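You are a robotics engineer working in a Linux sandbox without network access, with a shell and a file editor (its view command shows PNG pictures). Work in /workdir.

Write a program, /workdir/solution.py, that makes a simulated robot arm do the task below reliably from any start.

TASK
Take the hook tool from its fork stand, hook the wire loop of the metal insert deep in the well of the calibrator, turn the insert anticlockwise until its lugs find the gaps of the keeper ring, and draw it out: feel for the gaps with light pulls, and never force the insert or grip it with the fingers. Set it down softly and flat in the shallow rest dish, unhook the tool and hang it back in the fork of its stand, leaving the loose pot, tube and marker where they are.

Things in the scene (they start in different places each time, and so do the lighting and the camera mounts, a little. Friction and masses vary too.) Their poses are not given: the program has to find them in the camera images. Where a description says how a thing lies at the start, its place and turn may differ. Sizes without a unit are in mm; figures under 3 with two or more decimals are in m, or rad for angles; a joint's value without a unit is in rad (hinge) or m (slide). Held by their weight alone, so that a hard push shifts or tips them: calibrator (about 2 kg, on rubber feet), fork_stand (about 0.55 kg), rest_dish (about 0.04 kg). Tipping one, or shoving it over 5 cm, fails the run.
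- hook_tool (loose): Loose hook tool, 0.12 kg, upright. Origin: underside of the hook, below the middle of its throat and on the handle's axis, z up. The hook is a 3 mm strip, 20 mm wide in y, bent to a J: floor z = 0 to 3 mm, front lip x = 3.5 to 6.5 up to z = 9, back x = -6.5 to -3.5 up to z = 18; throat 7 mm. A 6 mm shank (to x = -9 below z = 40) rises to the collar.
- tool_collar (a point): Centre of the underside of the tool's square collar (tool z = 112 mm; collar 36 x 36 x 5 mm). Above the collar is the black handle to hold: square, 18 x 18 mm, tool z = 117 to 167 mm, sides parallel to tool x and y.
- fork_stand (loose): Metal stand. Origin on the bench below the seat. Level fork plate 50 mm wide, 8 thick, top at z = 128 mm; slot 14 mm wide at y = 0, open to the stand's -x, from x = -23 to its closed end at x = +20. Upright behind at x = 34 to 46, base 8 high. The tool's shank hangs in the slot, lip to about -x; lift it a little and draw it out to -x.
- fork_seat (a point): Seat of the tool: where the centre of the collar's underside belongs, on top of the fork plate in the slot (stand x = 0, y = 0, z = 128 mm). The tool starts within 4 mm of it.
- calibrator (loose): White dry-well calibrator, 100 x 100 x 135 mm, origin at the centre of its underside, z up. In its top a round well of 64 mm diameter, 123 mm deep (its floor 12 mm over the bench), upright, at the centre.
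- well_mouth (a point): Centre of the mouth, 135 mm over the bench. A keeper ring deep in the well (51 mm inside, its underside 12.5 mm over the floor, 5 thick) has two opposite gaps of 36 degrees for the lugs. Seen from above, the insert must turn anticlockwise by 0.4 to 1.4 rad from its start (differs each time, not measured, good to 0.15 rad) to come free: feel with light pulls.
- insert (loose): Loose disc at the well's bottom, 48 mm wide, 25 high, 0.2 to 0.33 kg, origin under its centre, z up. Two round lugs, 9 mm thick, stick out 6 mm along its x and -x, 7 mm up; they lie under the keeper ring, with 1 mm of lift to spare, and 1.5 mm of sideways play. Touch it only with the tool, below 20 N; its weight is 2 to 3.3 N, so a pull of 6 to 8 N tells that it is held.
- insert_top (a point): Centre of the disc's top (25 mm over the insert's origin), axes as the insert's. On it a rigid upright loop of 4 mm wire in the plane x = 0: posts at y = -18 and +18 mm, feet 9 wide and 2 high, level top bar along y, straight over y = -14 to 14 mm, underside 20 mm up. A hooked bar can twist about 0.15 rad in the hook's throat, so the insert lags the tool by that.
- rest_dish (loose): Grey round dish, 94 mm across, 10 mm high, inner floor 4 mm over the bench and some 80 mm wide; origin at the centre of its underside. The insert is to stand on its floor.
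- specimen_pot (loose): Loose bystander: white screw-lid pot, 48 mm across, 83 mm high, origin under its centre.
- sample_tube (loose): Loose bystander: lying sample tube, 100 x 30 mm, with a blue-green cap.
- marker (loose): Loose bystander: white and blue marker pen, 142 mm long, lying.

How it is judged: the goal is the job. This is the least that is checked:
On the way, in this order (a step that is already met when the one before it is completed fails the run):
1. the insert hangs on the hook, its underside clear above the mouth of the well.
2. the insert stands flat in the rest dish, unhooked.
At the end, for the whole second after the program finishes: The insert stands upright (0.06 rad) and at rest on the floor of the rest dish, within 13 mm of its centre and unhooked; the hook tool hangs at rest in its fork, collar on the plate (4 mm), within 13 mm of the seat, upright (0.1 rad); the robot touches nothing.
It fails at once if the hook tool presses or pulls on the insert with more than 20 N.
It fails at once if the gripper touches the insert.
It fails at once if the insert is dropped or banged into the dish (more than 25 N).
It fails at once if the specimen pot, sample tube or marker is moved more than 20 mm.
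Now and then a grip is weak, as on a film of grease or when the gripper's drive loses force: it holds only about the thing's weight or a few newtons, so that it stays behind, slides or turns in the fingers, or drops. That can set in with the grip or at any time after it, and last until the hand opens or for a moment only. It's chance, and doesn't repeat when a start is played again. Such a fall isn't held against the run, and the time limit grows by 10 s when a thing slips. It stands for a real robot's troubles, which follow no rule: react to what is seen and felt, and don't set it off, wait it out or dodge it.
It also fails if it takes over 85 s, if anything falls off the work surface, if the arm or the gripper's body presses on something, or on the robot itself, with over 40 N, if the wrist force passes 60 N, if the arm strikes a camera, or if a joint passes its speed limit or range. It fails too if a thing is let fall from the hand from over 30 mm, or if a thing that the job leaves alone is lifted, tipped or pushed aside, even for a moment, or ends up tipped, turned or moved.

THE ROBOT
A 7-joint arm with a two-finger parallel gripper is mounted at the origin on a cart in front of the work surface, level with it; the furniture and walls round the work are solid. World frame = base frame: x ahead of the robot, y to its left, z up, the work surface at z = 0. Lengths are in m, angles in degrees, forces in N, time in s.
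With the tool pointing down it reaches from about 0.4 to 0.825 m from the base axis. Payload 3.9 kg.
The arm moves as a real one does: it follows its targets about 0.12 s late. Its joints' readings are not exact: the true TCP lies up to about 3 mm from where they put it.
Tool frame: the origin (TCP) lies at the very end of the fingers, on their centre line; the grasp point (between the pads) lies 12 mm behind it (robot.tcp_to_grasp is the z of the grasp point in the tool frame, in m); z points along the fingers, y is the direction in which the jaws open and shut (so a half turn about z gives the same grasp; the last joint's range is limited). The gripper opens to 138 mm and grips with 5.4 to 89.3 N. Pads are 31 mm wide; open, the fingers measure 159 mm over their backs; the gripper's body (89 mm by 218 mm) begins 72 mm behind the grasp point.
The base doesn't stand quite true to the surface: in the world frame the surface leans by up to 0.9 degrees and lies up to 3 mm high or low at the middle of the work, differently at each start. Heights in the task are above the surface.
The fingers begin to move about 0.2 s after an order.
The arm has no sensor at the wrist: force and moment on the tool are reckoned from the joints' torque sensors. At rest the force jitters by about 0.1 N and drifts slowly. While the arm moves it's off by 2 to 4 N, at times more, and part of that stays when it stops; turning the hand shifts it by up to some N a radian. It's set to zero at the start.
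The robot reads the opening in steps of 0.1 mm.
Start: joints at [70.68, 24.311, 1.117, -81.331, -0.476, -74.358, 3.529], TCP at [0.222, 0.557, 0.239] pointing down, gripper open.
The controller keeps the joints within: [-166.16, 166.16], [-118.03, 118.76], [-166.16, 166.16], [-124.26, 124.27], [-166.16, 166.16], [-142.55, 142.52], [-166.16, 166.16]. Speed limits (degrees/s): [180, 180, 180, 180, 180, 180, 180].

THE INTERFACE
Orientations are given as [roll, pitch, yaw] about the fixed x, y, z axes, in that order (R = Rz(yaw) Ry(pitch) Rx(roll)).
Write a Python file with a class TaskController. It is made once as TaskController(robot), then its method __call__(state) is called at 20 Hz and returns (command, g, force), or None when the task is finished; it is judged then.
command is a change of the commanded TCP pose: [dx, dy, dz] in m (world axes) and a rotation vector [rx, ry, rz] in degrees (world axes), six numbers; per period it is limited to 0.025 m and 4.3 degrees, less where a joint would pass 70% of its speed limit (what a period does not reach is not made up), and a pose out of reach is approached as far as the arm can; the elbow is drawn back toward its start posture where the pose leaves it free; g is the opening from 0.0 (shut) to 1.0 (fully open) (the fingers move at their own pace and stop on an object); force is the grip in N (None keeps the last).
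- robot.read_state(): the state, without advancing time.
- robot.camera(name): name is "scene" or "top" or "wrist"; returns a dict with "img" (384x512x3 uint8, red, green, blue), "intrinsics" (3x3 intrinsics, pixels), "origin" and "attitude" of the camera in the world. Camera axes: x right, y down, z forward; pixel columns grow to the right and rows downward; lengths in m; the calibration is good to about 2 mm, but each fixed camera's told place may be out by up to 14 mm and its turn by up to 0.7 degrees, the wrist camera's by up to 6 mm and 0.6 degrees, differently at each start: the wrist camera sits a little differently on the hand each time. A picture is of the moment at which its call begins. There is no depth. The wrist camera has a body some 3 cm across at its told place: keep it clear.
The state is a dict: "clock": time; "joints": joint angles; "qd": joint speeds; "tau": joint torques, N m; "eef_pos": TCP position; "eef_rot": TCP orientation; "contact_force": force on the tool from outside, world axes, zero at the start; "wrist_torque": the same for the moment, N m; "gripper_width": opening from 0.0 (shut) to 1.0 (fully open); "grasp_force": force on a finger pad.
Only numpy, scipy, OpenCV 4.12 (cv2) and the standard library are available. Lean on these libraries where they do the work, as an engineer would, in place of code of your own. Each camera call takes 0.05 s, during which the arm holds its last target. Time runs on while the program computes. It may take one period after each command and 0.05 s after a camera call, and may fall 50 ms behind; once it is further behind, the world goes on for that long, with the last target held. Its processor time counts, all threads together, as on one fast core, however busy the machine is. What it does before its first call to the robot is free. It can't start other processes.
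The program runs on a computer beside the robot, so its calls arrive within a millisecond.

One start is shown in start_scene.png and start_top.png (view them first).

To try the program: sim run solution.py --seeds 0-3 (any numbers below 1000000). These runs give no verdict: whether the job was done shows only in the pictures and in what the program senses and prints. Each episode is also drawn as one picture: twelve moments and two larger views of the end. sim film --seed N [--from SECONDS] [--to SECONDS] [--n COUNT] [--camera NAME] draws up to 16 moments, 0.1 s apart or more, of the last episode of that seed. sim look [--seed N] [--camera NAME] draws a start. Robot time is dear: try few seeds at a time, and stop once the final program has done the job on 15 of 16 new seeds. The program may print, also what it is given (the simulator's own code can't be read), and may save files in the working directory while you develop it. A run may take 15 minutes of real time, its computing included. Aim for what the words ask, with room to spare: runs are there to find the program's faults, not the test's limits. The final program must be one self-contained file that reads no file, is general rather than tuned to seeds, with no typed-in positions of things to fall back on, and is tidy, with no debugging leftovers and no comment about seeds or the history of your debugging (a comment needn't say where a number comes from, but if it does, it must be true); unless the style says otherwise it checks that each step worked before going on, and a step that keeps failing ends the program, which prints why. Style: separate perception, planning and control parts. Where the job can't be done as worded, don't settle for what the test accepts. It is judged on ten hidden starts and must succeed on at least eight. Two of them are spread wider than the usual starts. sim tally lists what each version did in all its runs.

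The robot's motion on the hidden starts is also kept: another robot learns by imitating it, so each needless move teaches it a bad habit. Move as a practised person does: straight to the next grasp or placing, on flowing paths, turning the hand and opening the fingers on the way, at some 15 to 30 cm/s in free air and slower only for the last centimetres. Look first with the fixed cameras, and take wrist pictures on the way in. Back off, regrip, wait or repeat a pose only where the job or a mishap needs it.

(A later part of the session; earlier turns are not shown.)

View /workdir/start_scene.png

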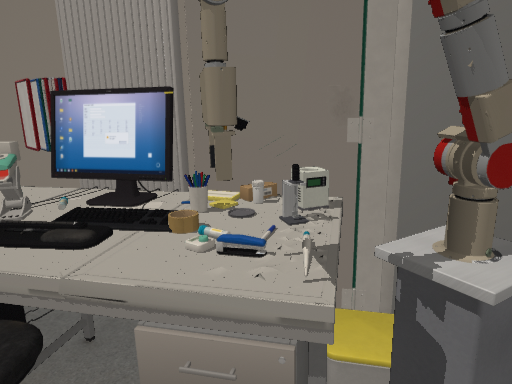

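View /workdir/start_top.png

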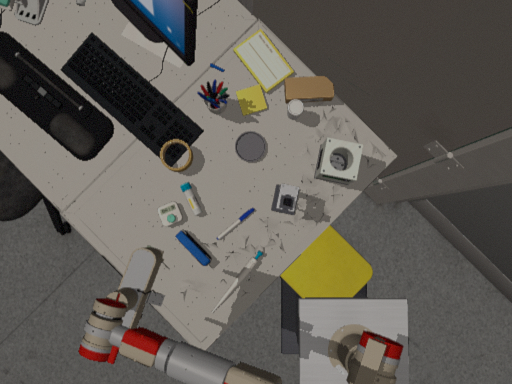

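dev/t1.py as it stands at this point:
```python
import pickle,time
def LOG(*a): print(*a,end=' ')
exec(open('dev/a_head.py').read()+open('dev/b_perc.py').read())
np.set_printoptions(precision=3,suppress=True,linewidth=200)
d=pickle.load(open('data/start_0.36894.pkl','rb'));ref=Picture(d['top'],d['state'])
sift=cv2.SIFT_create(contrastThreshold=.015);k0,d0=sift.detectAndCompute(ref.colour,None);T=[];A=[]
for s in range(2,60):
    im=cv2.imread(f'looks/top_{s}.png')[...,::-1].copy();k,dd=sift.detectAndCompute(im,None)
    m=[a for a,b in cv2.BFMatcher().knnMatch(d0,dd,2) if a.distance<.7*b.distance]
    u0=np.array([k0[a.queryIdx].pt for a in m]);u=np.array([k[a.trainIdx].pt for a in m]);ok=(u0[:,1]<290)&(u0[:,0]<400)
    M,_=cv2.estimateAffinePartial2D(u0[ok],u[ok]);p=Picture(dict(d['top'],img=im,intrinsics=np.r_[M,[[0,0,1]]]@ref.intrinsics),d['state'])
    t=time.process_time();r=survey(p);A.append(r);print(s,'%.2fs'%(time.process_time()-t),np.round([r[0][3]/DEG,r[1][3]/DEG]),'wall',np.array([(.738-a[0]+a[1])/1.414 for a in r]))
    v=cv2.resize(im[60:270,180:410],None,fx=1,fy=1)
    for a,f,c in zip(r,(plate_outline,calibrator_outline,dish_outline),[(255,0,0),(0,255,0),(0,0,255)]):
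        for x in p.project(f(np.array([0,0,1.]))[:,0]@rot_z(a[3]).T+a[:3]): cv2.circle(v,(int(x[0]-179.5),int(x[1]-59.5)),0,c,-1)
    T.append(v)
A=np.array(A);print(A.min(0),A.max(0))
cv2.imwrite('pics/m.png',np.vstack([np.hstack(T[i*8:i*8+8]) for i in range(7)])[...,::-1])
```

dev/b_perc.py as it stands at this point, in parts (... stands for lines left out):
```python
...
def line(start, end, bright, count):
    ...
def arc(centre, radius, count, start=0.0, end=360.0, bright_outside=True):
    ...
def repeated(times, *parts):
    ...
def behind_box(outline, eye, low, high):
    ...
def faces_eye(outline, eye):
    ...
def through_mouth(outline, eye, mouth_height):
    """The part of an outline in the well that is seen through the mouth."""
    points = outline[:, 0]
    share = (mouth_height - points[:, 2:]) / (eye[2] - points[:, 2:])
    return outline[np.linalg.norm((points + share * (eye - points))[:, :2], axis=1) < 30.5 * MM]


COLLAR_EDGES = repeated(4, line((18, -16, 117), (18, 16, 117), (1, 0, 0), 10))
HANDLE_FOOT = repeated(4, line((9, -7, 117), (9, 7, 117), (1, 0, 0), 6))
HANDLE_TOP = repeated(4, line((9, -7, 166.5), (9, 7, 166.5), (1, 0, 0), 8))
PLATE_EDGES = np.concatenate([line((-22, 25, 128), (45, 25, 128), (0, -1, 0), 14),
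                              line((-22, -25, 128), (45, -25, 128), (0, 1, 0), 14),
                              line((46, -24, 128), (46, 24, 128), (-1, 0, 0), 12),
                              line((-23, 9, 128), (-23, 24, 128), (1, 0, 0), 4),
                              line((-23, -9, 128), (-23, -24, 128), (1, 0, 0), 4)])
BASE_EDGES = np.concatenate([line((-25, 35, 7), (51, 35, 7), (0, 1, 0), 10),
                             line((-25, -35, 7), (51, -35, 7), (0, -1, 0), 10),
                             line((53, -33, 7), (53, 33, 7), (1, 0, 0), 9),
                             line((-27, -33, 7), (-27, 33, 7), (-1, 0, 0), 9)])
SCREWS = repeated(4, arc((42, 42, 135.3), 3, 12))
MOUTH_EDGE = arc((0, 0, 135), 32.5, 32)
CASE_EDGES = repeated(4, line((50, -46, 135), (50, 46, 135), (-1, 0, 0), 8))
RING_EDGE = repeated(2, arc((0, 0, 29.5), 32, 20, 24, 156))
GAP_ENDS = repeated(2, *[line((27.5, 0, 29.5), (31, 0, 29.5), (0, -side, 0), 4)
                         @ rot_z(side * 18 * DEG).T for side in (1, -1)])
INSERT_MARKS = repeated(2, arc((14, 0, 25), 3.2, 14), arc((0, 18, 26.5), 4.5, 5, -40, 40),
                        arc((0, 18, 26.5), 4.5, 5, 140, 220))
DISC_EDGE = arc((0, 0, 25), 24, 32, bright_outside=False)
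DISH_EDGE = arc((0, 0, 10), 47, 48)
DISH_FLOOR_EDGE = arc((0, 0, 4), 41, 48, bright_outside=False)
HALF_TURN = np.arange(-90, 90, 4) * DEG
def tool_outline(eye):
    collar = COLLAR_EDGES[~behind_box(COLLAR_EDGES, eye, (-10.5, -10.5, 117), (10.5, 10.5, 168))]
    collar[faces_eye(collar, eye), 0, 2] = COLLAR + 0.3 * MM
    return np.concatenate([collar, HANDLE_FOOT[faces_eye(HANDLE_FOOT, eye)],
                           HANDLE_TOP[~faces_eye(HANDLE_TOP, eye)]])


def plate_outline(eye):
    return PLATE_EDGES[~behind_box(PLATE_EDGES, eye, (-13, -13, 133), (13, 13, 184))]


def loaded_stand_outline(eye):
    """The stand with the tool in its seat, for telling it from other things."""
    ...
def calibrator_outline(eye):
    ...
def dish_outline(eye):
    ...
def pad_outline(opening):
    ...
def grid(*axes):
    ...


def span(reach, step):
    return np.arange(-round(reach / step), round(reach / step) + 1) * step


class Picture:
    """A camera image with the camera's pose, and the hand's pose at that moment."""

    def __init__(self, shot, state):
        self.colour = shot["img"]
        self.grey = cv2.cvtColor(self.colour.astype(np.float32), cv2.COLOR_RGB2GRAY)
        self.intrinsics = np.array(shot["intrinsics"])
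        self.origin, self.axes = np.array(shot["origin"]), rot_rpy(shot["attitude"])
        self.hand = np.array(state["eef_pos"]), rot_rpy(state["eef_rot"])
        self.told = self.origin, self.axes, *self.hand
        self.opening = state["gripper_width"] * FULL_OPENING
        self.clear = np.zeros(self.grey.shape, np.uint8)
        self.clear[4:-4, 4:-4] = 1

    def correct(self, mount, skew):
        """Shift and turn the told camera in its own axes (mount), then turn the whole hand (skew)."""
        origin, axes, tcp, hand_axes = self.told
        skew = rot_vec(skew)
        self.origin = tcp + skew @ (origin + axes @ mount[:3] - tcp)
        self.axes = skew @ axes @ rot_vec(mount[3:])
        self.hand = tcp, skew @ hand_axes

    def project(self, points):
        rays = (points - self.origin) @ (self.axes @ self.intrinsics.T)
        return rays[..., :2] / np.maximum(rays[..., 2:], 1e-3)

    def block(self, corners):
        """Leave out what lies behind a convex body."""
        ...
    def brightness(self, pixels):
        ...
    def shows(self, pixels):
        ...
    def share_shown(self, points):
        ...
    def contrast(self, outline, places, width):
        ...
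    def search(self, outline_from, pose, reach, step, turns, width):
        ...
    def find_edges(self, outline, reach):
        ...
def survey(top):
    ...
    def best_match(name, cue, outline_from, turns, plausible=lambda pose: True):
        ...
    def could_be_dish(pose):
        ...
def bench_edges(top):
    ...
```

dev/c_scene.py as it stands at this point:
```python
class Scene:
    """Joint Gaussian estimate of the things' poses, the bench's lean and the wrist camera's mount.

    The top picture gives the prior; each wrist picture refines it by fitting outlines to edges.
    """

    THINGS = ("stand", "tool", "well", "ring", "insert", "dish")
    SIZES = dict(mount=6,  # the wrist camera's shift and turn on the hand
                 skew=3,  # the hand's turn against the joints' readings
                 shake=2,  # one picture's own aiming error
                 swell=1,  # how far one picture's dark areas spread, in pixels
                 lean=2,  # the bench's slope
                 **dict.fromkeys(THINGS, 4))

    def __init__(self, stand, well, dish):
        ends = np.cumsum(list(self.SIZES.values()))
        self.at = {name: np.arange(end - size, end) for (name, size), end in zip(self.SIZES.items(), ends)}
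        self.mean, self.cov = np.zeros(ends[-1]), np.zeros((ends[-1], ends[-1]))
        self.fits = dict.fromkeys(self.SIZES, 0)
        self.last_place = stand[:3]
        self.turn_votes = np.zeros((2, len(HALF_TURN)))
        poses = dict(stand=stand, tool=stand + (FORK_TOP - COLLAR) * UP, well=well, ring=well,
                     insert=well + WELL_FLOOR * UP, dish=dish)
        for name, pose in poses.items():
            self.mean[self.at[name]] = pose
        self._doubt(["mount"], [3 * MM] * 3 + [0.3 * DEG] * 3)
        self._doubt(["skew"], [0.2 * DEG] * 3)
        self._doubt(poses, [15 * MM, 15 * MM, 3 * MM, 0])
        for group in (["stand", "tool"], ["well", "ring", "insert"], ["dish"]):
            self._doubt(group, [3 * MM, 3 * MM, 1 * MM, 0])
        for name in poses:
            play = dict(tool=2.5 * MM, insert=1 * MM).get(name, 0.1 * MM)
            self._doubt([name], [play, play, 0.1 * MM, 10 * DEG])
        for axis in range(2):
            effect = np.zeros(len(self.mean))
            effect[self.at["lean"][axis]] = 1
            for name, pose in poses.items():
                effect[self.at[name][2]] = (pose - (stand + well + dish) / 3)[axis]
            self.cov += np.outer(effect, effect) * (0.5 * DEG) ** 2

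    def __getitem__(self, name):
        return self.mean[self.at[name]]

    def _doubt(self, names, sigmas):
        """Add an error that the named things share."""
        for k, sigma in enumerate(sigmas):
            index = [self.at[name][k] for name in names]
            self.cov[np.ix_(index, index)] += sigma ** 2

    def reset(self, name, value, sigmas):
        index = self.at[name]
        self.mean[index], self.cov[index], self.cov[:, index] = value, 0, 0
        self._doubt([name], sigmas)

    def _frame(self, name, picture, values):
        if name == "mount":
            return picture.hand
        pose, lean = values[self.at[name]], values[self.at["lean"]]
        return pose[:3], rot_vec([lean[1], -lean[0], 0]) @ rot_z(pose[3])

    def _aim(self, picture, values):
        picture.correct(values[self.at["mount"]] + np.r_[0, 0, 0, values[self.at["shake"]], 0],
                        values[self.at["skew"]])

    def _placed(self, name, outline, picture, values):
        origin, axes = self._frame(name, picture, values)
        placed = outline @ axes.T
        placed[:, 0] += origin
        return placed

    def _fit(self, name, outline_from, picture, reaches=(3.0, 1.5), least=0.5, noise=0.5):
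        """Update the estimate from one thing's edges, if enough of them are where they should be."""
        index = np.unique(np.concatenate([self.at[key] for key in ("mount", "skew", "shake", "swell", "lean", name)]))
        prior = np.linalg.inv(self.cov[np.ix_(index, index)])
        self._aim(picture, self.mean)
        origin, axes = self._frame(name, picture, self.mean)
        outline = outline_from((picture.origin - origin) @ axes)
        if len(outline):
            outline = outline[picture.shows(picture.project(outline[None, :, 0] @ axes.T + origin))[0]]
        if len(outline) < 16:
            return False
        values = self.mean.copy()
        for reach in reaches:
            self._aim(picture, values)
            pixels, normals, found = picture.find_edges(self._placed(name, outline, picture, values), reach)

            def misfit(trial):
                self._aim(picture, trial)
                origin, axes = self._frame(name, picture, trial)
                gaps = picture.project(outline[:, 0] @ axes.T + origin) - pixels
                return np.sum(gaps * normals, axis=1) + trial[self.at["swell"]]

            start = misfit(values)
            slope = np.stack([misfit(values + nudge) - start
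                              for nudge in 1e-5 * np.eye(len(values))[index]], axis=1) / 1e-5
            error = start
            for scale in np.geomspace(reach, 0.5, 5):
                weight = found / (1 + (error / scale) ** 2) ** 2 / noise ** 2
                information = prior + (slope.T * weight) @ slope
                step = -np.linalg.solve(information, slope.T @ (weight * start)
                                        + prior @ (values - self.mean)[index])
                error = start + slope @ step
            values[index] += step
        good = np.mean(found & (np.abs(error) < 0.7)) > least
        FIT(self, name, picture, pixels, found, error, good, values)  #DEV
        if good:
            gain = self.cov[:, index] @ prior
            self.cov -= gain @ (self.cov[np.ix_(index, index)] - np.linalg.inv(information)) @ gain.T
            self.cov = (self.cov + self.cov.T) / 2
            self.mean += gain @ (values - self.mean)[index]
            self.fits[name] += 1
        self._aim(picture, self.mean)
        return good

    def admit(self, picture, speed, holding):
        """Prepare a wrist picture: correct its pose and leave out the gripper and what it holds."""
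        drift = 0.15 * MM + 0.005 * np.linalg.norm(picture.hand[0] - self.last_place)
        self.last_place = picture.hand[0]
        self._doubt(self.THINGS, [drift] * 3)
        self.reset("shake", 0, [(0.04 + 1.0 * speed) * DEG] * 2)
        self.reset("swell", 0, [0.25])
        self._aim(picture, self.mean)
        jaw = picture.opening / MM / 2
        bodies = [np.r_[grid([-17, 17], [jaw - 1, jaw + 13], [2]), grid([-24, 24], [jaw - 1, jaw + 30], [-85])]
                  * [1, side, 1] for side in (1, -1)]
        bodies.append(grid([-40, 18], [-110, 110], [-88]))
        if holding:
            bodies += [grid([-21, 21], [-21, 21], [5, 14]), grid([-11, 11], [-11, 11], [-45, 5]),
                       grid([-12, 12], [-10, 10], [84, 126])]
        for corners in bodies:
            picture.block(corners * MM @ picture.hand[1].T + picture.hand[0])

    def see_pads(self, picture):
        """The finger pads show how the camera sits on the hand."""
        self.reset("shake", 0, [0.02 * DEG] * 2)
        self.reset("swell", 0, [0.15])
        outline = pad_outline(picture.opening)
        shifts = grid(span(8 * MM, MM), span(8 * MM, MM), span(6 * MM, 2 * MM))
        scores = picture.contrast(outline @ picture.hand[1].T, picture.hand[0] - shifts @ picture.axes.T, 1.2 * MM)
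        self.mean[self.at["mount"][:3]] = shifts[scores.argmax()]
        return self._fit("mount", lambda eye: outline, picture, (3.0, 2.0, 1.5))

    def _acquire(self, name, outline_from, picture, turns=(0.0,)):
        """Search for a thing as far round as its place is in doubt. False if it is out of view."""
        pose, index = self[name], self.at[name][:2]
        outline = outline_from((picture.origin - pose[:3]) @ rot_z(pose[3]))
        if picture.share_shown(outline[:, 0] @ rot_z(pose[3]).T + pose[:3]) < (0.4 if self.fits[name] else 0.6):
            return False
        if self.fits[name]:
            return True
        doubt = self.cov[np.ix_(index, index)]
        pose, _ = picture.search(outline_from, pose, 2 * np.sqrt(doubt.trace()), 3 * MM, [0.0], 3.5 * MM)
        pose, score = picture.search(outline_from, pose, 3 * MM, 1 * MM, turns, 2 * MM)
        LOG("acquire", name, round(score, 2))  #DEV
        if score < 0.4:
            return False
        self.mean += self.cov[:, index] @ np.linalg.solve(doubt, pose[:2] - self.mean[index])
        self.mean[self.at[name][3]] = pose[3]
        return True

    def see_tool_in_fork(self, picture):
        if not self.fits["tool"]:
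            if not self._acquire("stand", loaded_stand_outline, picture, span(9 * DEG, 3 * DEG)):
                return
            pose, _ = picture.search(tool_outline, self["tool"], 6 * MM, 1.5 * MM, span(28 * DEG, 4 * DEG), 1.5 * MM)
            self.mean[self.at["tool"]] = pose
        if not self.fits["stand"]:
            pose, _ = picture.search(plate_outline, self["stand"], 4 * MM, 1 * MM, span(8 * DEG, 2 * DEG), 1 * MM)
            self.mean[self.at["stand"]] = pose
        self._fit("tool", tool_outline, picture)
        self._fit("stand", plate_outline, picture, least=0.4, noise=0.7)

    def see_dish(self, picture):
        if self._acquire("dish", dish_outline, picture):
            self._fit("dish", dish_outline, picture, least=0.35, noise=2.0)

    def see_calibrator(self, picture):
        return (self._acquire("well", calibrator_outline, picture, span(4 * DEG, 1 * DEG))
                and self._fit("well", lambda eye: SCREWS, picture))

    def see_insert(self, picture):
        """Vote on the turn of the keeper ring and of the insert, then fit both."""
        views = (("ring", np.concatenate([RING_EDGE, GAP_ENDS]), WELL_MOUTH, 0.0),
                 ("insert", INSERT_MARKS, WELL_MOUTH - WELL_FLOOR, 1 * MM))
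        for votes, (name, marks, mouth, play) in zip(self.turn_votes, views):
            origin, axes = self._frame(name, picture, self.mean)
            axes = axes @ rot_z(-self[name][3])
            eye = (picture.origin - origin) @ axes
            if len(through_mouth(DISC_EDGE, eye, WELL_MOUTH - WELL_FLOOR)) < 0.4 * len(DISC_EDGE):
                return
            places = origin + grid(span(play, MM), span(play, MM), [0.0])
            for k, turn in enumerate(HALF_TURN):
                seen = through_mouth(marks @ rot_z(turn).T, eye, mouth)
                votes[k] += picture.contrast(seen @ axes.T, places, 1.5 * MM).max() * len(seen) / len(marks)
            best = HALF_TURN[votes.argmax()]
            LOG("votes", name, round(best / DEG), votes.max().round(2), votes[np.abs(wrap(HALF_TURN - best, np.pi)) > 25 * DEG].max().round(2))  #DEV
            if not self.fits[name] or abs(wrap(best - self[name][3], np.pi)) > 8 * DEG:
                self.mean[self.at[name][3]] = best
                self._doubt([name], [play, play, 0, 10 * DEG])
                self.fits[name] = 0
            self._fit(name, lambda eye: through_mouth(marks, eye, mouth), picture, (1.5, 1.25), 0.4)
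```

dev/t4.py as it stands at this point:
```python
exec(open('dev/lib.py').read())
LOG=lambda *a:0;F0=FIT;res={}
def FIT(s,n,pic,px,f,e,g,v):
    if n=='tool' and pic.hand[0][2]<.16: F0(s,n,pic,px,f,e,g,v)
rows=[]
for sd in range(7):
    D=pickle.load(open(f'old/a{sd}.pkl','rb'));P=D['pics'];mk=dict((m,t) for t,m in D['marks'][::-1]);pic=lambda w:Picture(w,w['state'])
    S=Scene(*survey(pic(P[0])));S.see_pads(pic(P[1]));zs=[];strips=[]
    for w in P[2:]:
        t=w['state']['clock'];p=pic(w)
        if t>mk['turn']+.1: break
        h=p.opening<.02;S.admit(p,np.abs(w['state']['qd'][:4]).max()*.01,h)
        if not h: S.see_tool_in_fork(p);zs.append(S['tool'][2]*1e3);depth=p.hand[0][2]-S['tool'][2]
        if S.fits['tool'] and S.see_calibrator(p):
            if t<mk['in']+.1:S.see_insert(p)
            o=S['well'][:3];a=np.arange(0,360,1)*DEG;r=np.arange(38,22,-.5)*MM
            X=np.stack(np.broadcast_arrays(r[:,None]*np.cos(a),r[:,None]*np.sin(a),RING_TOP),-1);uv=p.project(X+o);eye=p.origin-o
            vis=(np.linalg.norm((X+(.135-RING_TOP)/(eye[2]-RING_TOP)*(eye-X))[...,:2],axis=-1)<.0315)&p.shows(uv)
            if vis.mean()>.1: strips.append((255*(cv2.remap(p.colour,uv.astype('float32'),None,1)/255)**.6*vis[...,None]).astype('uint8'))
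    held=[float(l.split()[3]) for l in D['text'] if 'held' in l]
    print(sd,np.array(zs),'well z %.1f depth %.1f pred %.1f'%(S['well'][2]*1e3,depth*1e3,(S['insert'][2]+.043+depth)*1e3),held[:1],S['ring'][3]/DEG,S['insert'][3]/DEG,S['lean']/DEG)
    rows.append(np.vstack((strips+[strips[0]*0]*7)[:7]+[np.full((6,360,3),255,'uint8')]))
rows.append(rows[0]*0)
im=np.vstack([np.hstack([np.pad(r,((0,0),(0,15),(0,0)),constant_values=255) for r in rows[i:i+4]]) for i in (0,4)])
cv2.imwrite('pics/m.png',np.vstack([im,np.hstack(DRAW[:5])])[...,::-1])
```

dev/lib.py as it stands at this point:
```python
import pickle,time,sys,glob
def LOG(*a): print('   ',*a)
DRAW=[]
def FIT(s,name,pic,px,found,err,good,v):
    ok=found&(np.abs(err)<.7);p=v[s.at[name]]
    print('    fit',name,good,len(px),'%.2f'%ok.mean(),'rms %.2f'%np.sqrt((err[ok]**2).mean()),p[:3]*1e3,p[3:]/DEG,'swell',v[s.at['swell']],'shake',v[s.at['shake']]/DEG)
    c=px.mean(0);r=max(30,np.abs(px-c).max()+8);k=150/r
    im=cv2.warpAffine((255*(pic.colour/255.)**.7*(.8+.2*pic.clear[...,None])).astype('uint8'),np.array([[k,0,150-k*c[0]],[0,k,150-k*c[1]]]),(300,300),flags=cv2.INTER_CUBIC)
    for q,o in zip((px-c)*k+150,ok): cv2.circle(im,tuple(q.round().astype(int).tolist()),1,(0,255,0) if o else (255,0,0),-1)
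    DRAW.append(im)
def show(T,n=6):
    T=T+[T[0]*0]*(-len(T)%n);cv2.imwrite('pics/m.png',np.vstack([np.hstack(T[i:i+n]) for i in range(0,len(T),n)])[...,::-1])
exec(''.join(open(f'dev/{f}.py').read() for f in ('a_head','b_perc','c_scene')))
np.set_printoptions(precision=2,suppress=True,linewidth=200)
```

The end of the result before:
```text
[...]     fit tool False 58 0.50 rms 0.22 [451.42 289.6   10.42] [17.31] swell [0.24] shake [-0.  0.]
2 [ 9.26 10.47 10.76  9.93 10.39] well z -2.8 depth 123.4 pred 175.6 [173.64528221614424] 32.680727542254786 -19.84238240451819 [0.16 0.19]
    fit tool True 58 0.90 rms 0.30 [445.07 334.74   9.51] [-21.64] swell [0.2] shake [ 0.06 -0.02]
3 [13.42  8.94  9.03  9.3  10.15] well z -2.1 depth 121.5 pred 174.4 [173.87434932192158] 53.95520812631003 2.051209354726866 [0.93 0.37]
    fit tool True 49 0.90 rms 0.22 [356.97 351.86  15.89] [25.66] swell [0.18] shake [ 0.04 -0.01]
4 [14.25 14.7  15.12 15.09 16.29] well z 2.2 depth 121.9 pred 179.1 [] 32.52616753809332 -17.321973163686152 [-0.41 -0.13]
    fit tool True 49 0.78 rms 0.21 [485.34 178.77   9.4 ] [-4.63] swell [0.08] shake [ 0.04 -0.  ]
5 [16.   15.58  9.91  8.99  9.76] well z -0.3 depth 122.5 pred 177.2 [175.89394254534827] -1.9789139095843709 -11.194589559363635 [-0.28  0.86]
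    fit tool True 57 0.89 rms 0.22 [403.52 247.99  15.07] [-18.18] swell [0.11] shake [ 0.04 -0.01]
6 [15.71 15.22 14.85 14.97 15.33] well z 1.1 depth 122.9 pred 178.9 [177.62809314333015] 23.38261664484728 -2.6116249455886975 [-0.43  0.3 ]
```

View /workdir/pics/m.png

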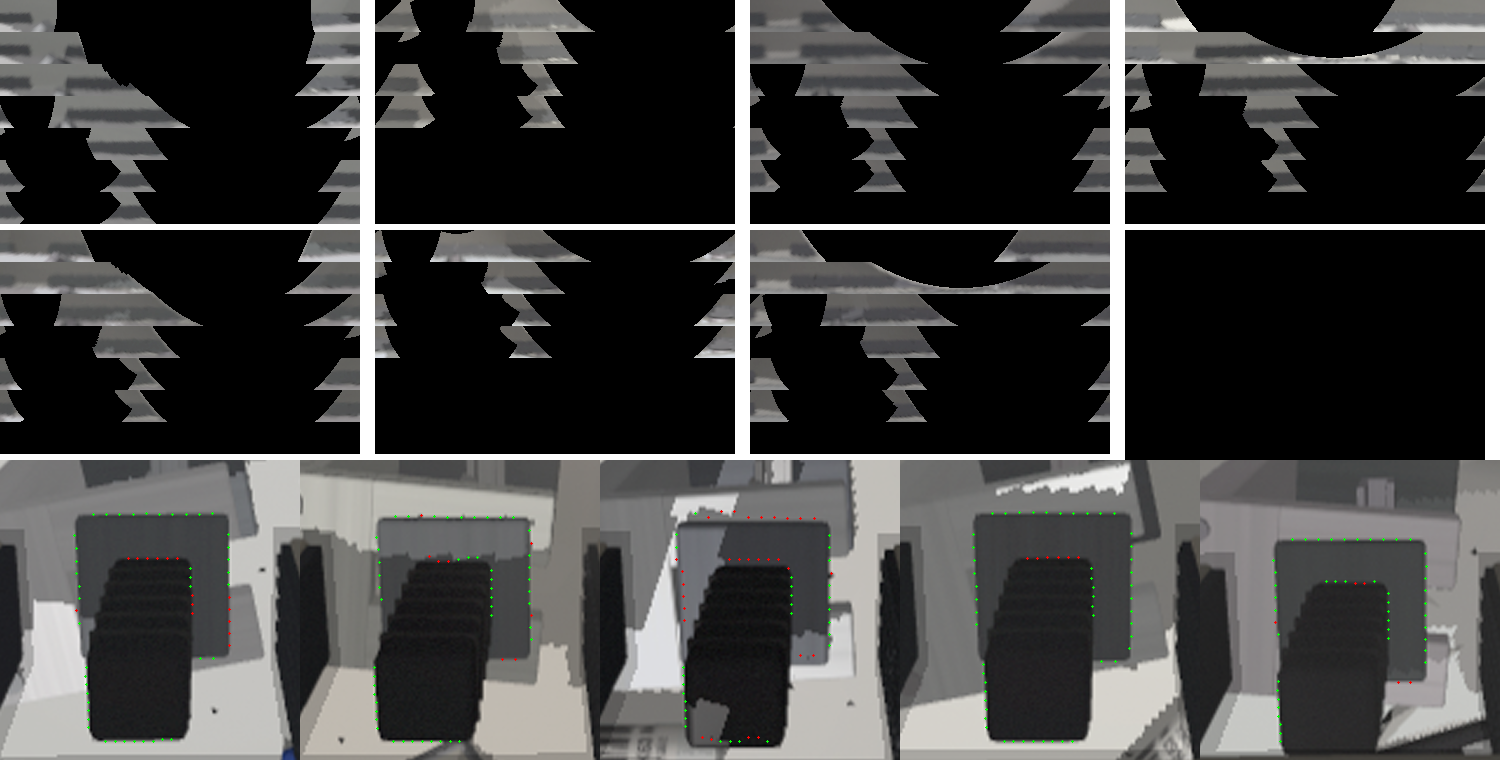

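```bash
cd /workdir; export OMP_NUM_THREADS=1; python3 - <<'E'
s=open('dev/b_perc.py').read()
s=s.replace('''    def __init__(self, shot, state):
''','''    def __init__(self, shot, state, twist):
''').replace('''        self.opening = state''','''        self.twist = twist
        self.opening = state''').replace("and the hand's pose at that moment","and the hand's pose and velocity at that moment")
a=s.index('    def correct');b=s.index('    def project')
s=s[:a]+'''    def correct(self, mount, skew, lag):
        """Shift and turn the told camera in its own axes, turn the whole hand, and allow for a lag."""
        origin, axes, tcp, hand_axes = self.told
        turn = rot_vec(skew + lag * self.twist[3:])
        self.hand = tcp + lag * self.twist[:3], turn @ hand_axes
        self.origin = self.hand[0] + turn @ (origin + axes @ mount[:3] - tcp)
        self.axes = turn @ axes @ rot_vec(mount[3:])

'''+s[b:]
s=s.replace("line((9, -7, 117), (9, 7, 117)","line((9.4, -7, 117), (9.4, 7, 117)")
s=s.replace("GAP_ENDS =","WELL_WALL = arc((0, 0, 29.5), 32, 90, -92, 268)\nGAP_ENDS =")
s=s.replace('''    """The part of an outline in the well that is seen through the mouth."""''','''    """Which points of an outline in the well are seen through the mouth."""''').replace("return outline[np.linalg.norm((points + share * (eye - points))[:, :2], axis=1) < 30.5 * MM]","return np.linalg.norm((points + share * (eye - points))[:, :2], axis=1) < 30.5 * MM")
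s=s.replace('''def plate_outline''','''def held_outline(eye):
    """What shows of the tool between the closed fingers; the camera is on its +x side."""
    return HELD_EDGES


def plate_outline''').replace("PLATE_EDGES = np",'''HELD_EDGES = np.concatenate([line((18, -16, 112.3), (18, 16, 112.3), (1, 0, 0), 14),
                             line((12, 18, 114), (17, 18, 114), (0, 1, 0), 6),
                             line((12, -18, 117), (17, -18, 117), (0, -1, 0), 6),
                             line((9.4, -6, 117), (9.4, 6, 117), (1, 0, 0), 8),
                             line((-9, -6, 166.5), (-9, 6, 166.5), (-1, 0, 0), 10)])
PLATE_EDGES = np''')
open('dev/b_perc.py','w').write(s)
s=open('dev/c_scene.py').read()
s=s.replace("                 shake=2,","                 lag=1,  # of the readings behind the pictures\n                 shake=2,").replace('values[self.at["skew"]])','values[self.at["skew"]], values[self.at["lag"]])').replace('"skew", "shake"','"skew", "lag", "shake"').replace('''        self._doubt(poses, [15''','''        self._doubt(["lag"], [0.01])
        self._doubt(poses, [15''').replace("picture, speed, holding","picture, holding").replace("(0.04 + 1.0 * speed)","(0.04 + 0.5 * np.linalg.norm(picture.twist[:3]))").replace("0.15 * MM + 0.005","0.3 * MM + 0.005").replace('self._fit("tool", tool_outline, picture)','self._fit("tool", tool_outline, picture, (4.0, 2.5, 1.5))')
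a=s.index('    def see_insert')
s=s[:a]+'''    def see_insert(self, picture):
        """Vote on the insert's turn, then fit its holes and the feet of its loop."""
        origin, axes = self._frame("insert", picture, self.mean)
        axes = axes @ rot_z(-self["insert"][3])
        eye, mouth = (picture.origin - origin) @ axes, WELL_MOUTH - WELL_FLOOR
        if through_mouth(DISC_EDGE, eye, mouth).mean() < 0.4:
            return
        places = origin + grid(span(MM, MM), span(MM, MM), [0.0])
        for k, turn in enumerate(HALF_TURN):
            marks = INSERT_MARKS @ rot_z(turn).T
            seen = through_mouth(marks, eye, mouth)
            self.insert_votes[k] += picture.contrast(marks[seen] @ axes.T, places, 1.5 * MM).max() * seen.mean()
        best = HALF_TURN[self.insert_votes.argmax()]
        LOG("votes", round(best / DEG), self.insert_votes.max().round(2), self.insert_votes[np.abs(wrap(HALF_TURN - best, np.pi)) > 25 * DEG].max().round(2))  #DEV
        if not self.fits["insert"] or abs(wrap(best - self["insert"][3], np.pi)) > 8 * DEG:
            if self.insert_votes.max() < 0.4:
                return
            self.mean[self.at["insert"][3]] = best
            self._doubt(["insert"], [MM, MM, 0, 10 * DEG])
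            self.fits["insert"] = 0
        self._fit("insert", lambda eye: INSERT_MARKS[through_mouth(INSERT_MARKS, eye, mouth)],
                  picture, (2.0, 1.25))

    def see_ring(self, picture):
        """Note round the well where the dull keeper ring stands out from the wall, and where not."""
        origin, axes = self._frame("well", picture, self.mean)
        axes = axes @ rot_z(-self["well"][3])
        seen = through_mouth(WELL_WALL, (picture.origin - origin) @ axes, WELL_MOUTH)
        points = WELL_WALL[:, 0] + np.multiply.outer([-2.2 * MM, 2.2 * MM], WELL_WALL[:, 2])
        pixels = picture.project(points @ axes.T + origin)
        ring, wall = cv2.remap(picture.colour, pixels.astype(np.float32), None, cv2.INTER_LINEAR) + 3.0
        ratio = np.log(ring / wall)
        sign = np.maximum(-ratio[:, 0] / 0.25, (ratio[:, 2] - ratio[:, 0]) / 0.15 * (ratio[:, 0] < 0.25))
        self.ring_votes += ((2 * sign.clip(0, 1) - 1) * seen * picture.shows(pixels).all(axis=0)).reshape(2, -1).sum(axis=0)

    def turn_to_gaps(self, insert_yaw):
        """How far the gaps look to be anticlockwise of the lugs, or None if they do not show."""
        turns = np.arange(0.25, 1.55, 1 * DEG)
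        off_centre = np.abs(wrap(HALF_TURN - insert_yaw - turns[:, None], np.pi))
        scores = -np.clip((20 * DEG - off_centre) / (4 * DEG), 0, 1) @ np.tanh(self.ring_votes)
        likely = turns[scores > scores.max() - 1.0]
        LOG("gaps", np.round([(likely.mean() + insert_yaw) / DEG, np.ptp(likely) / DEG, scores.max()], 1))  #DEV
        return likely.mean() if np.ptp(likely) < 20 * DEG else None


'''
s=s.replace('"well", "ring", "insert"','"well", "insert"').replace(" ring=well,","").replace("self.turn_votes = np.zeros((2, len(HALF_TURN)))","self.insert_votes, self.ring_votes = np.zeros((2, len(HALF_TURN)))")
open('dev/c_scene.py','w').write(s)
E
sed -i "s/'c_scene')/'c_scene','e_ctrl')/" dev/lib.py; echo "pic=lambda w:Picture(w,w['state'],kinematics(w['state']['joints']*DEG)[2]@w['state']['qd']*DEG)" >> dev/lib.py
cat > dev/t4.py <<'E'
exec(open('dev/lib.py').read())
LOG=lambda *a:a[0]=='gaps' and print('    ',*a);F0=FIT;res={}
def FIT(s,n,pic,px,f,e,g,v):
    if n=='tool' and pic.hand[0][2]<.16: F0(s,n,pic,px,f,e,g,v)
for sd in range(7):
    D=pickle.load(open(f'old/a{sd}.pkl','rb'));P=D['pics'];mk=dict((m,t) for t,m in D['marks'][::-1])
    S=Scene(*survey(pic(P[0])));S.see_pads(pic(P[1]));zs=[];n=0
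    for w in P[2:]:
        t=w['state']['clock'];p=pic(w)
        if t>mk['turn']+.1: break
        h=p.opening<.02;S.admit(p,h)
        if not h: S.see_tool_in_fork(p);zs.append(S['tool'][2]*1e3);depth=p.hand[0][2]-S['tool'][2];o,A=S._frame('tool',p,S.mean);rel=(o+A[:,2]*.135-p.hand[0])@p.hand[1];tilt=A[:,2]@p.hand[1];print('   rel',rel*1e3,tilt/DEG)
        if S.fits['tool'] and S.see_calibrator(p):
            if t<mk['in']+.1:S.see_insert(p)
            S.see_ring(p)
            if t>mk['down'] and t<mk['pull']+.1:S.turn_to_gaps(S['insert'][3])
        if h and (n:=n+1) in (1,2,6):
            p.clear[:]=1;A=p.hand[1]@rot_vec([0,-tilt[0],0])@np.diag([1,-1,-1]);E=HELD_EDGES@A.T;E[:,0]+=p.hand[0]+p.hand[1]@(rel*[1,0,1])-A[:,2]*.135
            px,nn,f=p.find_edges(E,4);e=np.where(f,((px-p.project(E[:,0]))*nn).sum(1),np.nan);print('      held edges',np.array([np.nanmedian(x) for x in np.split(e,[14,20,26,34])]))
    held=[float(l.split()[3]) for l in D['text'] if 'held' in l]
    print(sd,np.array(zs),'well z %.1f depth %.1f pred %.1f'%(S['well'][2]*1e3,depth*1e3,(S['insert'][2]+.043+depth)*1e3),held[:1],S['lean']/DEG,'lag',S['lag']*1e3,S['skew']/DEG)
E
python3 -W ignore dev/t4.py
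```

```text
   rel [134.1  206.66  90.44] [  0.29  -0.37 -57.29]
   rel [122.19  65.72  93.54] [  0.06  -0.25 -57.3 ]
   rel [48.44 -2.55 93.55] [  0.1   -0.14 -57.3 ]
   rel [-3.17  0.03 70.79] [  0.25   0.06 -57.3 ]
    fit tool True 59 0.80 rms 0.27 [495.88 195.51  13.51] [5.12] swell [0.07] shake [ 0. -0.]
   rel [  0.48   0.27 -12.82] [  0.55   0.2  -57.29]
      held edges [ 0.75  1.88 -1.   -0.75 -2.  ]
      held edges [ 0.5   2.   -1.   -1.   -1.75]
     gaps [47.7  7.   6.9]
     gaps [47.7  7.   6.9]
      held edges [ 0.75  1.75 -0.75 -0.75 -2.  ]
     gaps [47.7  7.   6.9]
0 [16.   12.88 13.03 12.56 14.61] well z 1.0 depth 122.2 pred 178.1 [177.3423656523768] [0.08 0.4 ] lag [-1.1] [-0.11  0.03  0.07]
   rel [203.32  85.91  88.76] [  0.03  -0.19 -57.3 ]
   rel [147.49 -21.98  87.39] [  0.     0.14 -57.3 ]
   rel [ 39.27 -28.08  90.68] [  0.24  -0.11 -57.3 ]
   rel [-4.    0.08 68.65] [  0.39  -0.48 -57.29]
    fit tool True 56 0.82 rms 0.28 [510.03  90.27  12.45] [-11.5] swell [-0.1] shake [ 0.   -0.01]
   rel [ -0.97  -1.74 -10.66] [  0.43  -0.4  -57.29]
      held edges [ 0.    1.75 -0.5  -1.   -1.25]
      held edges [ 0.75  1.   -0.5   0.   -3.88]
     gaps [66.  10.   2.6]
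     gaps [66.  10.   2.6]
      held edges [ 1.    0.88  0.5   0.   -4.  ]
     gaps [66.5  9.   2.6]
1 [16.   17.13 13.83 12.73 12.67] well z -1.9 depth 124.3 pred 177.4 [179.3628039541578] [-0.44  0.35] lag [-0.65] [-0.07 -0.06  0.1 ]
   rel [104.45 161.98  97.29] [  0.23  -1.11 -57.28]
   rel [103.88  43.45  96.35] [ -0.4   -0.88 -57.29]
   rel [30.84 -8.19 96.33] [ -0.57  -0.16 -57.29]
   rel [-0.8   1.16 71.66] [ -0.31  -0.18 -57.29]
    fit tool True 58 0.81 rms 0.34 [450.83 291.5   10.21] [17.58] swell [0.15] shake [ 0.01 -0.  ]
   rel [ -0.46  -0.5  -12.5 ] [  0.03   0.19 -57.3 ]
      held edges [-0.25  2.25 -1.   -2.   -2.  ]
      held edges [-0.12  2.25 -0.75 -1.87 -1.25]
     gaps [34.6  6.   7.6]
     gaps [34.6  6.   7.6]
      held edges [-0.13  2.25 -0.   -1.75 -2.  ]
     gaps [34.6  6.   7.6]
2 [ 9.34 10.69 10.54 10.08 11.25] well z -2.7 depth 122.5 pred 174.8 [173.64528221614424] [ 0.13 -0.04] lag [-5.29] [-0.05 -0.02  0.08]
   rel [126.2   42.36  93.6 ] [ -0.65   0.3  -57.29]
   rel [ 84.65 -21.12  98.46] [ -0.27   0.72 -57.29]
   rel [ 29.92 -26.95  98.54] [  0.15   0.63 -57.29]
   rel [ 2.89  1.35 73.11] [  0.63   0.55 -57.29]
    fit tool True 58 0.90 rms 0.37 [445.09 334.92   9.41] [-21.59] swell [0.13] shake [ 0.01 -0.  ]
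   rel [ -0.04   0.9  -12.73] [  1.13   0.67 -57.28]
      held edges [ 1.25  2.5  -1.   -0.5  -2.  ]
      held edges [ 1.   2.5 -1.  -0.5 -2. ]
     gaps [51.5  8.   6.5]
     gaps [51.5  8.   6.5]
      held edges [ 1.   2.5  1.   0.  -2. ]
     gaps [51.5  8.   6.5]
3 [13.77  8.64  8.6   9.26  9.41] well z -2.1 depth 122.2 pred 175.2 [173.87434932192158] [0.93 0.42] lag [-1.1] [-0.2   0.05  0.12]
   rel [ 68.85 123.67  90.22] [  0.46  -0.27 -57.29]
   rel [66.54 42.86 90.41] [  0.33  -0.12 -57.29]
   rel [22.87  1.96 89.81] [  0.24  -0.46 -57.29]
   rel [-0.52 -1.64 66.44] [  0.2   -0.33 -57.29]
    fit tool True 49 0.84 rms 0.34 [356.93 351.78  15.8 ] [25.76] swell [0.15] shake [ 0.01 -0.01]
   rel [  0.42  -1.97 -12.8 ] [  0.31  -0.33 -57.29]
      held edges [-0.25  1.75 -0.75 -2.25  0.12]
      held edges [  nan -1.5  -1.37 -0.25 -4.  ]
     gaps [31.5  7.   6.7]
     gaps [31.5  7.   6.7]
      held edges [  nan -1.5  -0.75  0.25   nan]
     gaps [31.5  7.   6.7]
4 [14.04 14.39 14.99 15.16 16.04] well z 2.2 depth 122.2 pred 179.4 [] [-0.36 -0.1 ] lag [-1.6] [-0.08 -0.14  0.12]
   rel [165.38 141.26  90.54] [  0.16  -0.47 -57.29]
   rel [126.79  18.17  91.94] [  0.62  -0.46 -57.29]
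   rel [ 35.49 -17.86  97.13] [  0.55  -0.21 -57.29]
   rel [ 0.19  1.85 72.05] [  0.62  -0.51 -57.29]
    fit tool True 49 0.82 rms 0.33 [485.78 178.67   9.4 ] [-4.43] swell [0.07] shake [ 0.01 -0.  ]
   rel [  0.88  -0.6  -12.59] [  0.94  -0.21 -57.29]
      held edges [-0.25  1.75 -0.75 -2.   -1.  ]
      held edges [-0.25  1.87 -0.75 -2.   -0.12]
     gaps [36.7 33.   0. ]
     gaps [36.7 33.   0. ]
      held edges [-0.25  1.75  0.25 -1.63 -1.  ]
     gaps [39.2 28.   0. ]
5 [16.   14.92  9.51  8.77  9.83] well z -0.1 depth 122.4 pred 177.3 [175.89394254534827] [-0.22  0.86] lag [-2.21] [-0.05  0.01 -0.02]
   rel [136.86  62.22  90.06] [  0.04  -0.19 -57.3 ]
   rel [ 88.72 -10.85  89.75] [  0.52  -0.15 -57.29]
   rel [ 20.88 -16.12  90.88] [  0.34  -0.42 -57.29]
   rel [ 0.49 -2.04 66.04] [  0.34  -0.48 -57.29]
    fit tool True 57 0.82 rms 0.18 [403.55 248.    15.09] [-18.2] swell [0.13] shake [ 0.01 -0.  ]
   rel [ -0.26  -1.46 -12.21] [  0.44  -0.45 -57.29]
      held edges [ 1.    1.75 -0.62 -0.5  -2.  ]
      held edges [ 1.    1.75 -1.25 -0.25 -1.25]
     gaps [22.3  4.   8.1]
     gaps [22.3  4.   8.1]
      held edges [ 1.    1.75 -0.25 -0.5  -2.  ]
     gaps [22.3  4.   8.3]
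6 [14.81 15.18 14.78 14.93 15.43] well z 1.1 depth 122.8 pred 178.9 [177.62809314333015] [-0.41  0.32] lag [-0.15] [-0.11 -0.05  0.09]
```

```bash
cd /workdir; export OMP_NUM_THREADS=1; cat > dev/t5.py <<'E'
exec(open('dev/lib.py').read())
LOG=lambda *a:0
def FIT(s,n,pic,px,f,e,g,v):
    if n=='tool': C.append(np.where(f,np.minimum(e**2,1),1).mean());SW.append(v[s.at['swell']][0])
R=[]
for sd in (0,2,3,5,6):
    D=pickle.load(open(f'old/a{sd}.pkl','rb'));R.append((D,survey(pic(D['pics'][0]))))
for hf,ht,zt in [(9,9,166.5),(8.6,9,166.5),(8.3,9,166.5),(8.6,8.6,167),(8.6,8.6,166),(8.6,8.6,165),(8.6,9,165.5),(8.6,9,164.5),(8.6,8.3,166.5),(8.6,8.8,166)]:
  HANDLE_FOOT = repeated(4, line((hf, -6, 117), (hf, 6, 117), (1, 0, 0), 6));HANDLE_TOP = repeated(4, line((ht, -6, zt), (ht, 6, zt), (1, 0, 0), 8));C=[];SW=[];dz=[]
  for D,sv in R:
    P=D['pics'];mk=dict((m,t) for t,m in D['marks'][::-1]);S=Scene(*sv);S.see_pads(pic(P[1]))
    for w in P[2:]:
        t=w['state']['clock'];p=pic(w)
        if t>mk['in']+.1: break
        h=p.opening<.02;S.admit(p,h)
        if not h: S.see_tool_in_fork(p);depth=p.hand[0][2]-S['tool'][2]
        if S.fits['tool'] and S.see_calibrator(p): S.see_insert(p)
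    dz.append((S['insert'][2]+.043+depth)*1e3-[float(l.split()[3]) for l in D['text'] if 'held' in l][0])
  print(hf,ht,zt,'%.3f %.2f'%(np.mean(C),np.mean(SW)),np.array(dz))
E
python3 dev/t5.py
```

```text
9 9 166.5 0.192 0.03 [0.43 0.91 0.19 1.05 1.07]
8.6 9 166.5 0.186 0.08 [0.6  2.05 0.25 0.87 1.35]
8.3 9 166.5 0.208 0.12 [0.59 0.87 0.24 1.05 1.28]
8.6 8.6 167 0.207 0.11 [ 0.16  1.79 -0.15  0.38  1.12]
8.6 8.6 166 0.189 0.14 [-0.12  0.4  -1.16 -0.16 -0.29]
8.6 8.6 165 0.195 0.19 [-1.55 -1.02 -2.27 -0.55 -1.49]
8.6 9 165.5 0.171 0.10 [ 0.49  0.37 -0.92  0.42 -0.17]
8.6 9 164.5 0.166 0.14 [-0.81 -1.06 -2.   -0.11 -1.44]
8.6 8.3 166.5 0.212 0.18 [-0.22  0.52 -1.28 -0.53 -1.17]
8.6 8.8 166 0.182 0.11 [ 0.43  0.52 -0.81  0.41  0.22]
```

```bash
cd /workdir; export OMP_NUM_THREADS=1; python3 - <<'E'
s=open('dev/b_perc.py').read()
s=s.replace("shot, state, twist","shot, state").replace("        self.twist = twist\n","").replace("pose and velocity at","pose at")
a=s.index('    def correct');b=s.index('    def project')
s=s[:a]+'''    def correct(self, mount, skew):
        """Shift and turn the told camera in its own axes (mount), then turn the whole hand (skew)."""
        origin, axes, tcp, hand = self.told
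        skew = rot_vec(skew)
        self.origin = tcp + skew @ (origin + axes @ mount[:3] - tcp)
        self.axes = skew @ axes @ rot_vec(mount[3:])
        self.hand = tcp, skew @ hand

'''+s[b:]
s=s.replace("(9.4, -7, 117), (9.4, 7, 117)","(8.7, -6, 117), (8.7, 6, 117)").replace("9.4,","8.7,").replace("166.5","165.2").replace("(12, 18, 114), (17, 18, 114)","(12, 18, 117), (17, 18, 117)").replace("(9, -7, 165.2), (9, 7,","(9, -6, 165.2), (9, 6,")
a=s.index('RING_EDGE');b=s.index('WELL_WALL');s=s[:a]+s[b:]
a=s.index('GAP_ENDS');b=s.index('INSERT_MARKS');s=s[:a]+s[b:]
open('dev/b_perc.py','w').write(s)
s=open('dev/c_scene.py').read()
s=s.replace("                 lag=1,  # of the readings behind the pictures\n","").replace(', values[self.at["lag"]]','').replace('"lag", ','').replace('''        self._doubt(["lag"], [0.01])
''','').replace("(0.04 + 0.5 * np.linalg.norm(picture.twist[:3]))","0.07")
open('dev/c_scene.py','w').write(s)
E
sed -i '$d' dev/lib.py; echo "pic=lambda w:Picture(w,w['state'])" >> dev/lib.py
cat > dev/t6.py <<'E'
exec(open('dev/lib.py').read())
LOG=FIT=lambda *a:0;T=[];U=[]
for sd in range(7):
    D=pickle.load(open(f'old/a{sd}.pkl','rb'));P=D['pics'];mk=dict((m,t) for t,m in D['marks'][::-1]);top=pic(P[0]);sv=survey(top)
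    g,sc=top.search(lambda eye:INSERT_MARKS[through_mouth(INSERT_MARKS,eye,.123)],sv[1]+.012*UP,3*MM,MM,HALF_TURN,2.5*MM)
    S=Scene(*sv);S.see_pads(pic(P[1]))
    for w in P[2:]:
        t=w['state']['clock'];p=pic(w);h=p.opening<.02;S.admit(p,h)
        if t<mk['in']:
            if not h: S.see_tool_in_fork(p)
            if S.fits['tool'] and S.see_calibrator(p): S.see_insert(p)
        if S.fits['tool']: S.see_dish(p)
        if abs(t-mk.get('unhook',99))<.1:
            a=np.arange(0,360,.6)*DEG;r=np.arange(52,36,-.08)*MM
            for z in (.01,):
              X=np.stack(np.broadcast_arrays(r[:,None]*np.cos(a),r[:,None]*np.sin(a),z),-1);T.append((255*(cv2.remap(p.colour,p.project(X+S['dish'][:3]).astype('float32'),None,2)/255)**.6).astype('uint8'))
              for k in range(0,200,25): T[-1][k,::10]=(255,0,0)
    print(sd,wrap(g[3],np.pi)/DEG,sc,S['insert'][3]/DEG,S['dish']*1e3)
    im=top.colour.copy();e=bench_edges(top)
    for x in top.project(np.c_[e,0*e[:,0]]): cv2.circle(im,(int(x[0]),int(x[1])),1,(255,0,0),-1)
    U.append(cv2.resize(im,(600,450)))
cv2.imwrite('pics/m.png',np.vstack([np.hstack(T[:3]),np.hstack(T[2:5]),np.hstack(U[:3]),np.hstack(U[4:])])[...,::-1])
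E
python3 dev/t6.py
```

View /workdir/pics/m.png

```text
0 -27.0 0.8993284 -24.10621189829238 [557.34 384.17  -0.12   0.01]
1 16.999999999999996 0.8327634 17.98872681100128 [641.96  39.76  -4.4    0.01]
2 -22.999999999999993 0.81730175 -19.819744194808067 [611.53 253.02  -3.11  -0.  ]
3 1.0000000000000013 0.9568678 2.1999666516989262 [587.51 273.1   -2.77   0.03]
4 -15.000000000000009 0.9243612 -17.26519844203336 [649.5   88.45  -0.01   0.01]
5 -11.000000000000002 0.8623116 -11.040547146591305 [598.85  98.05  -5.62  -0.01]
6 -3.000000000000004 0.87615204 -2.0628144146037184 [567.33 318.85   0.89  -0.  ]
```

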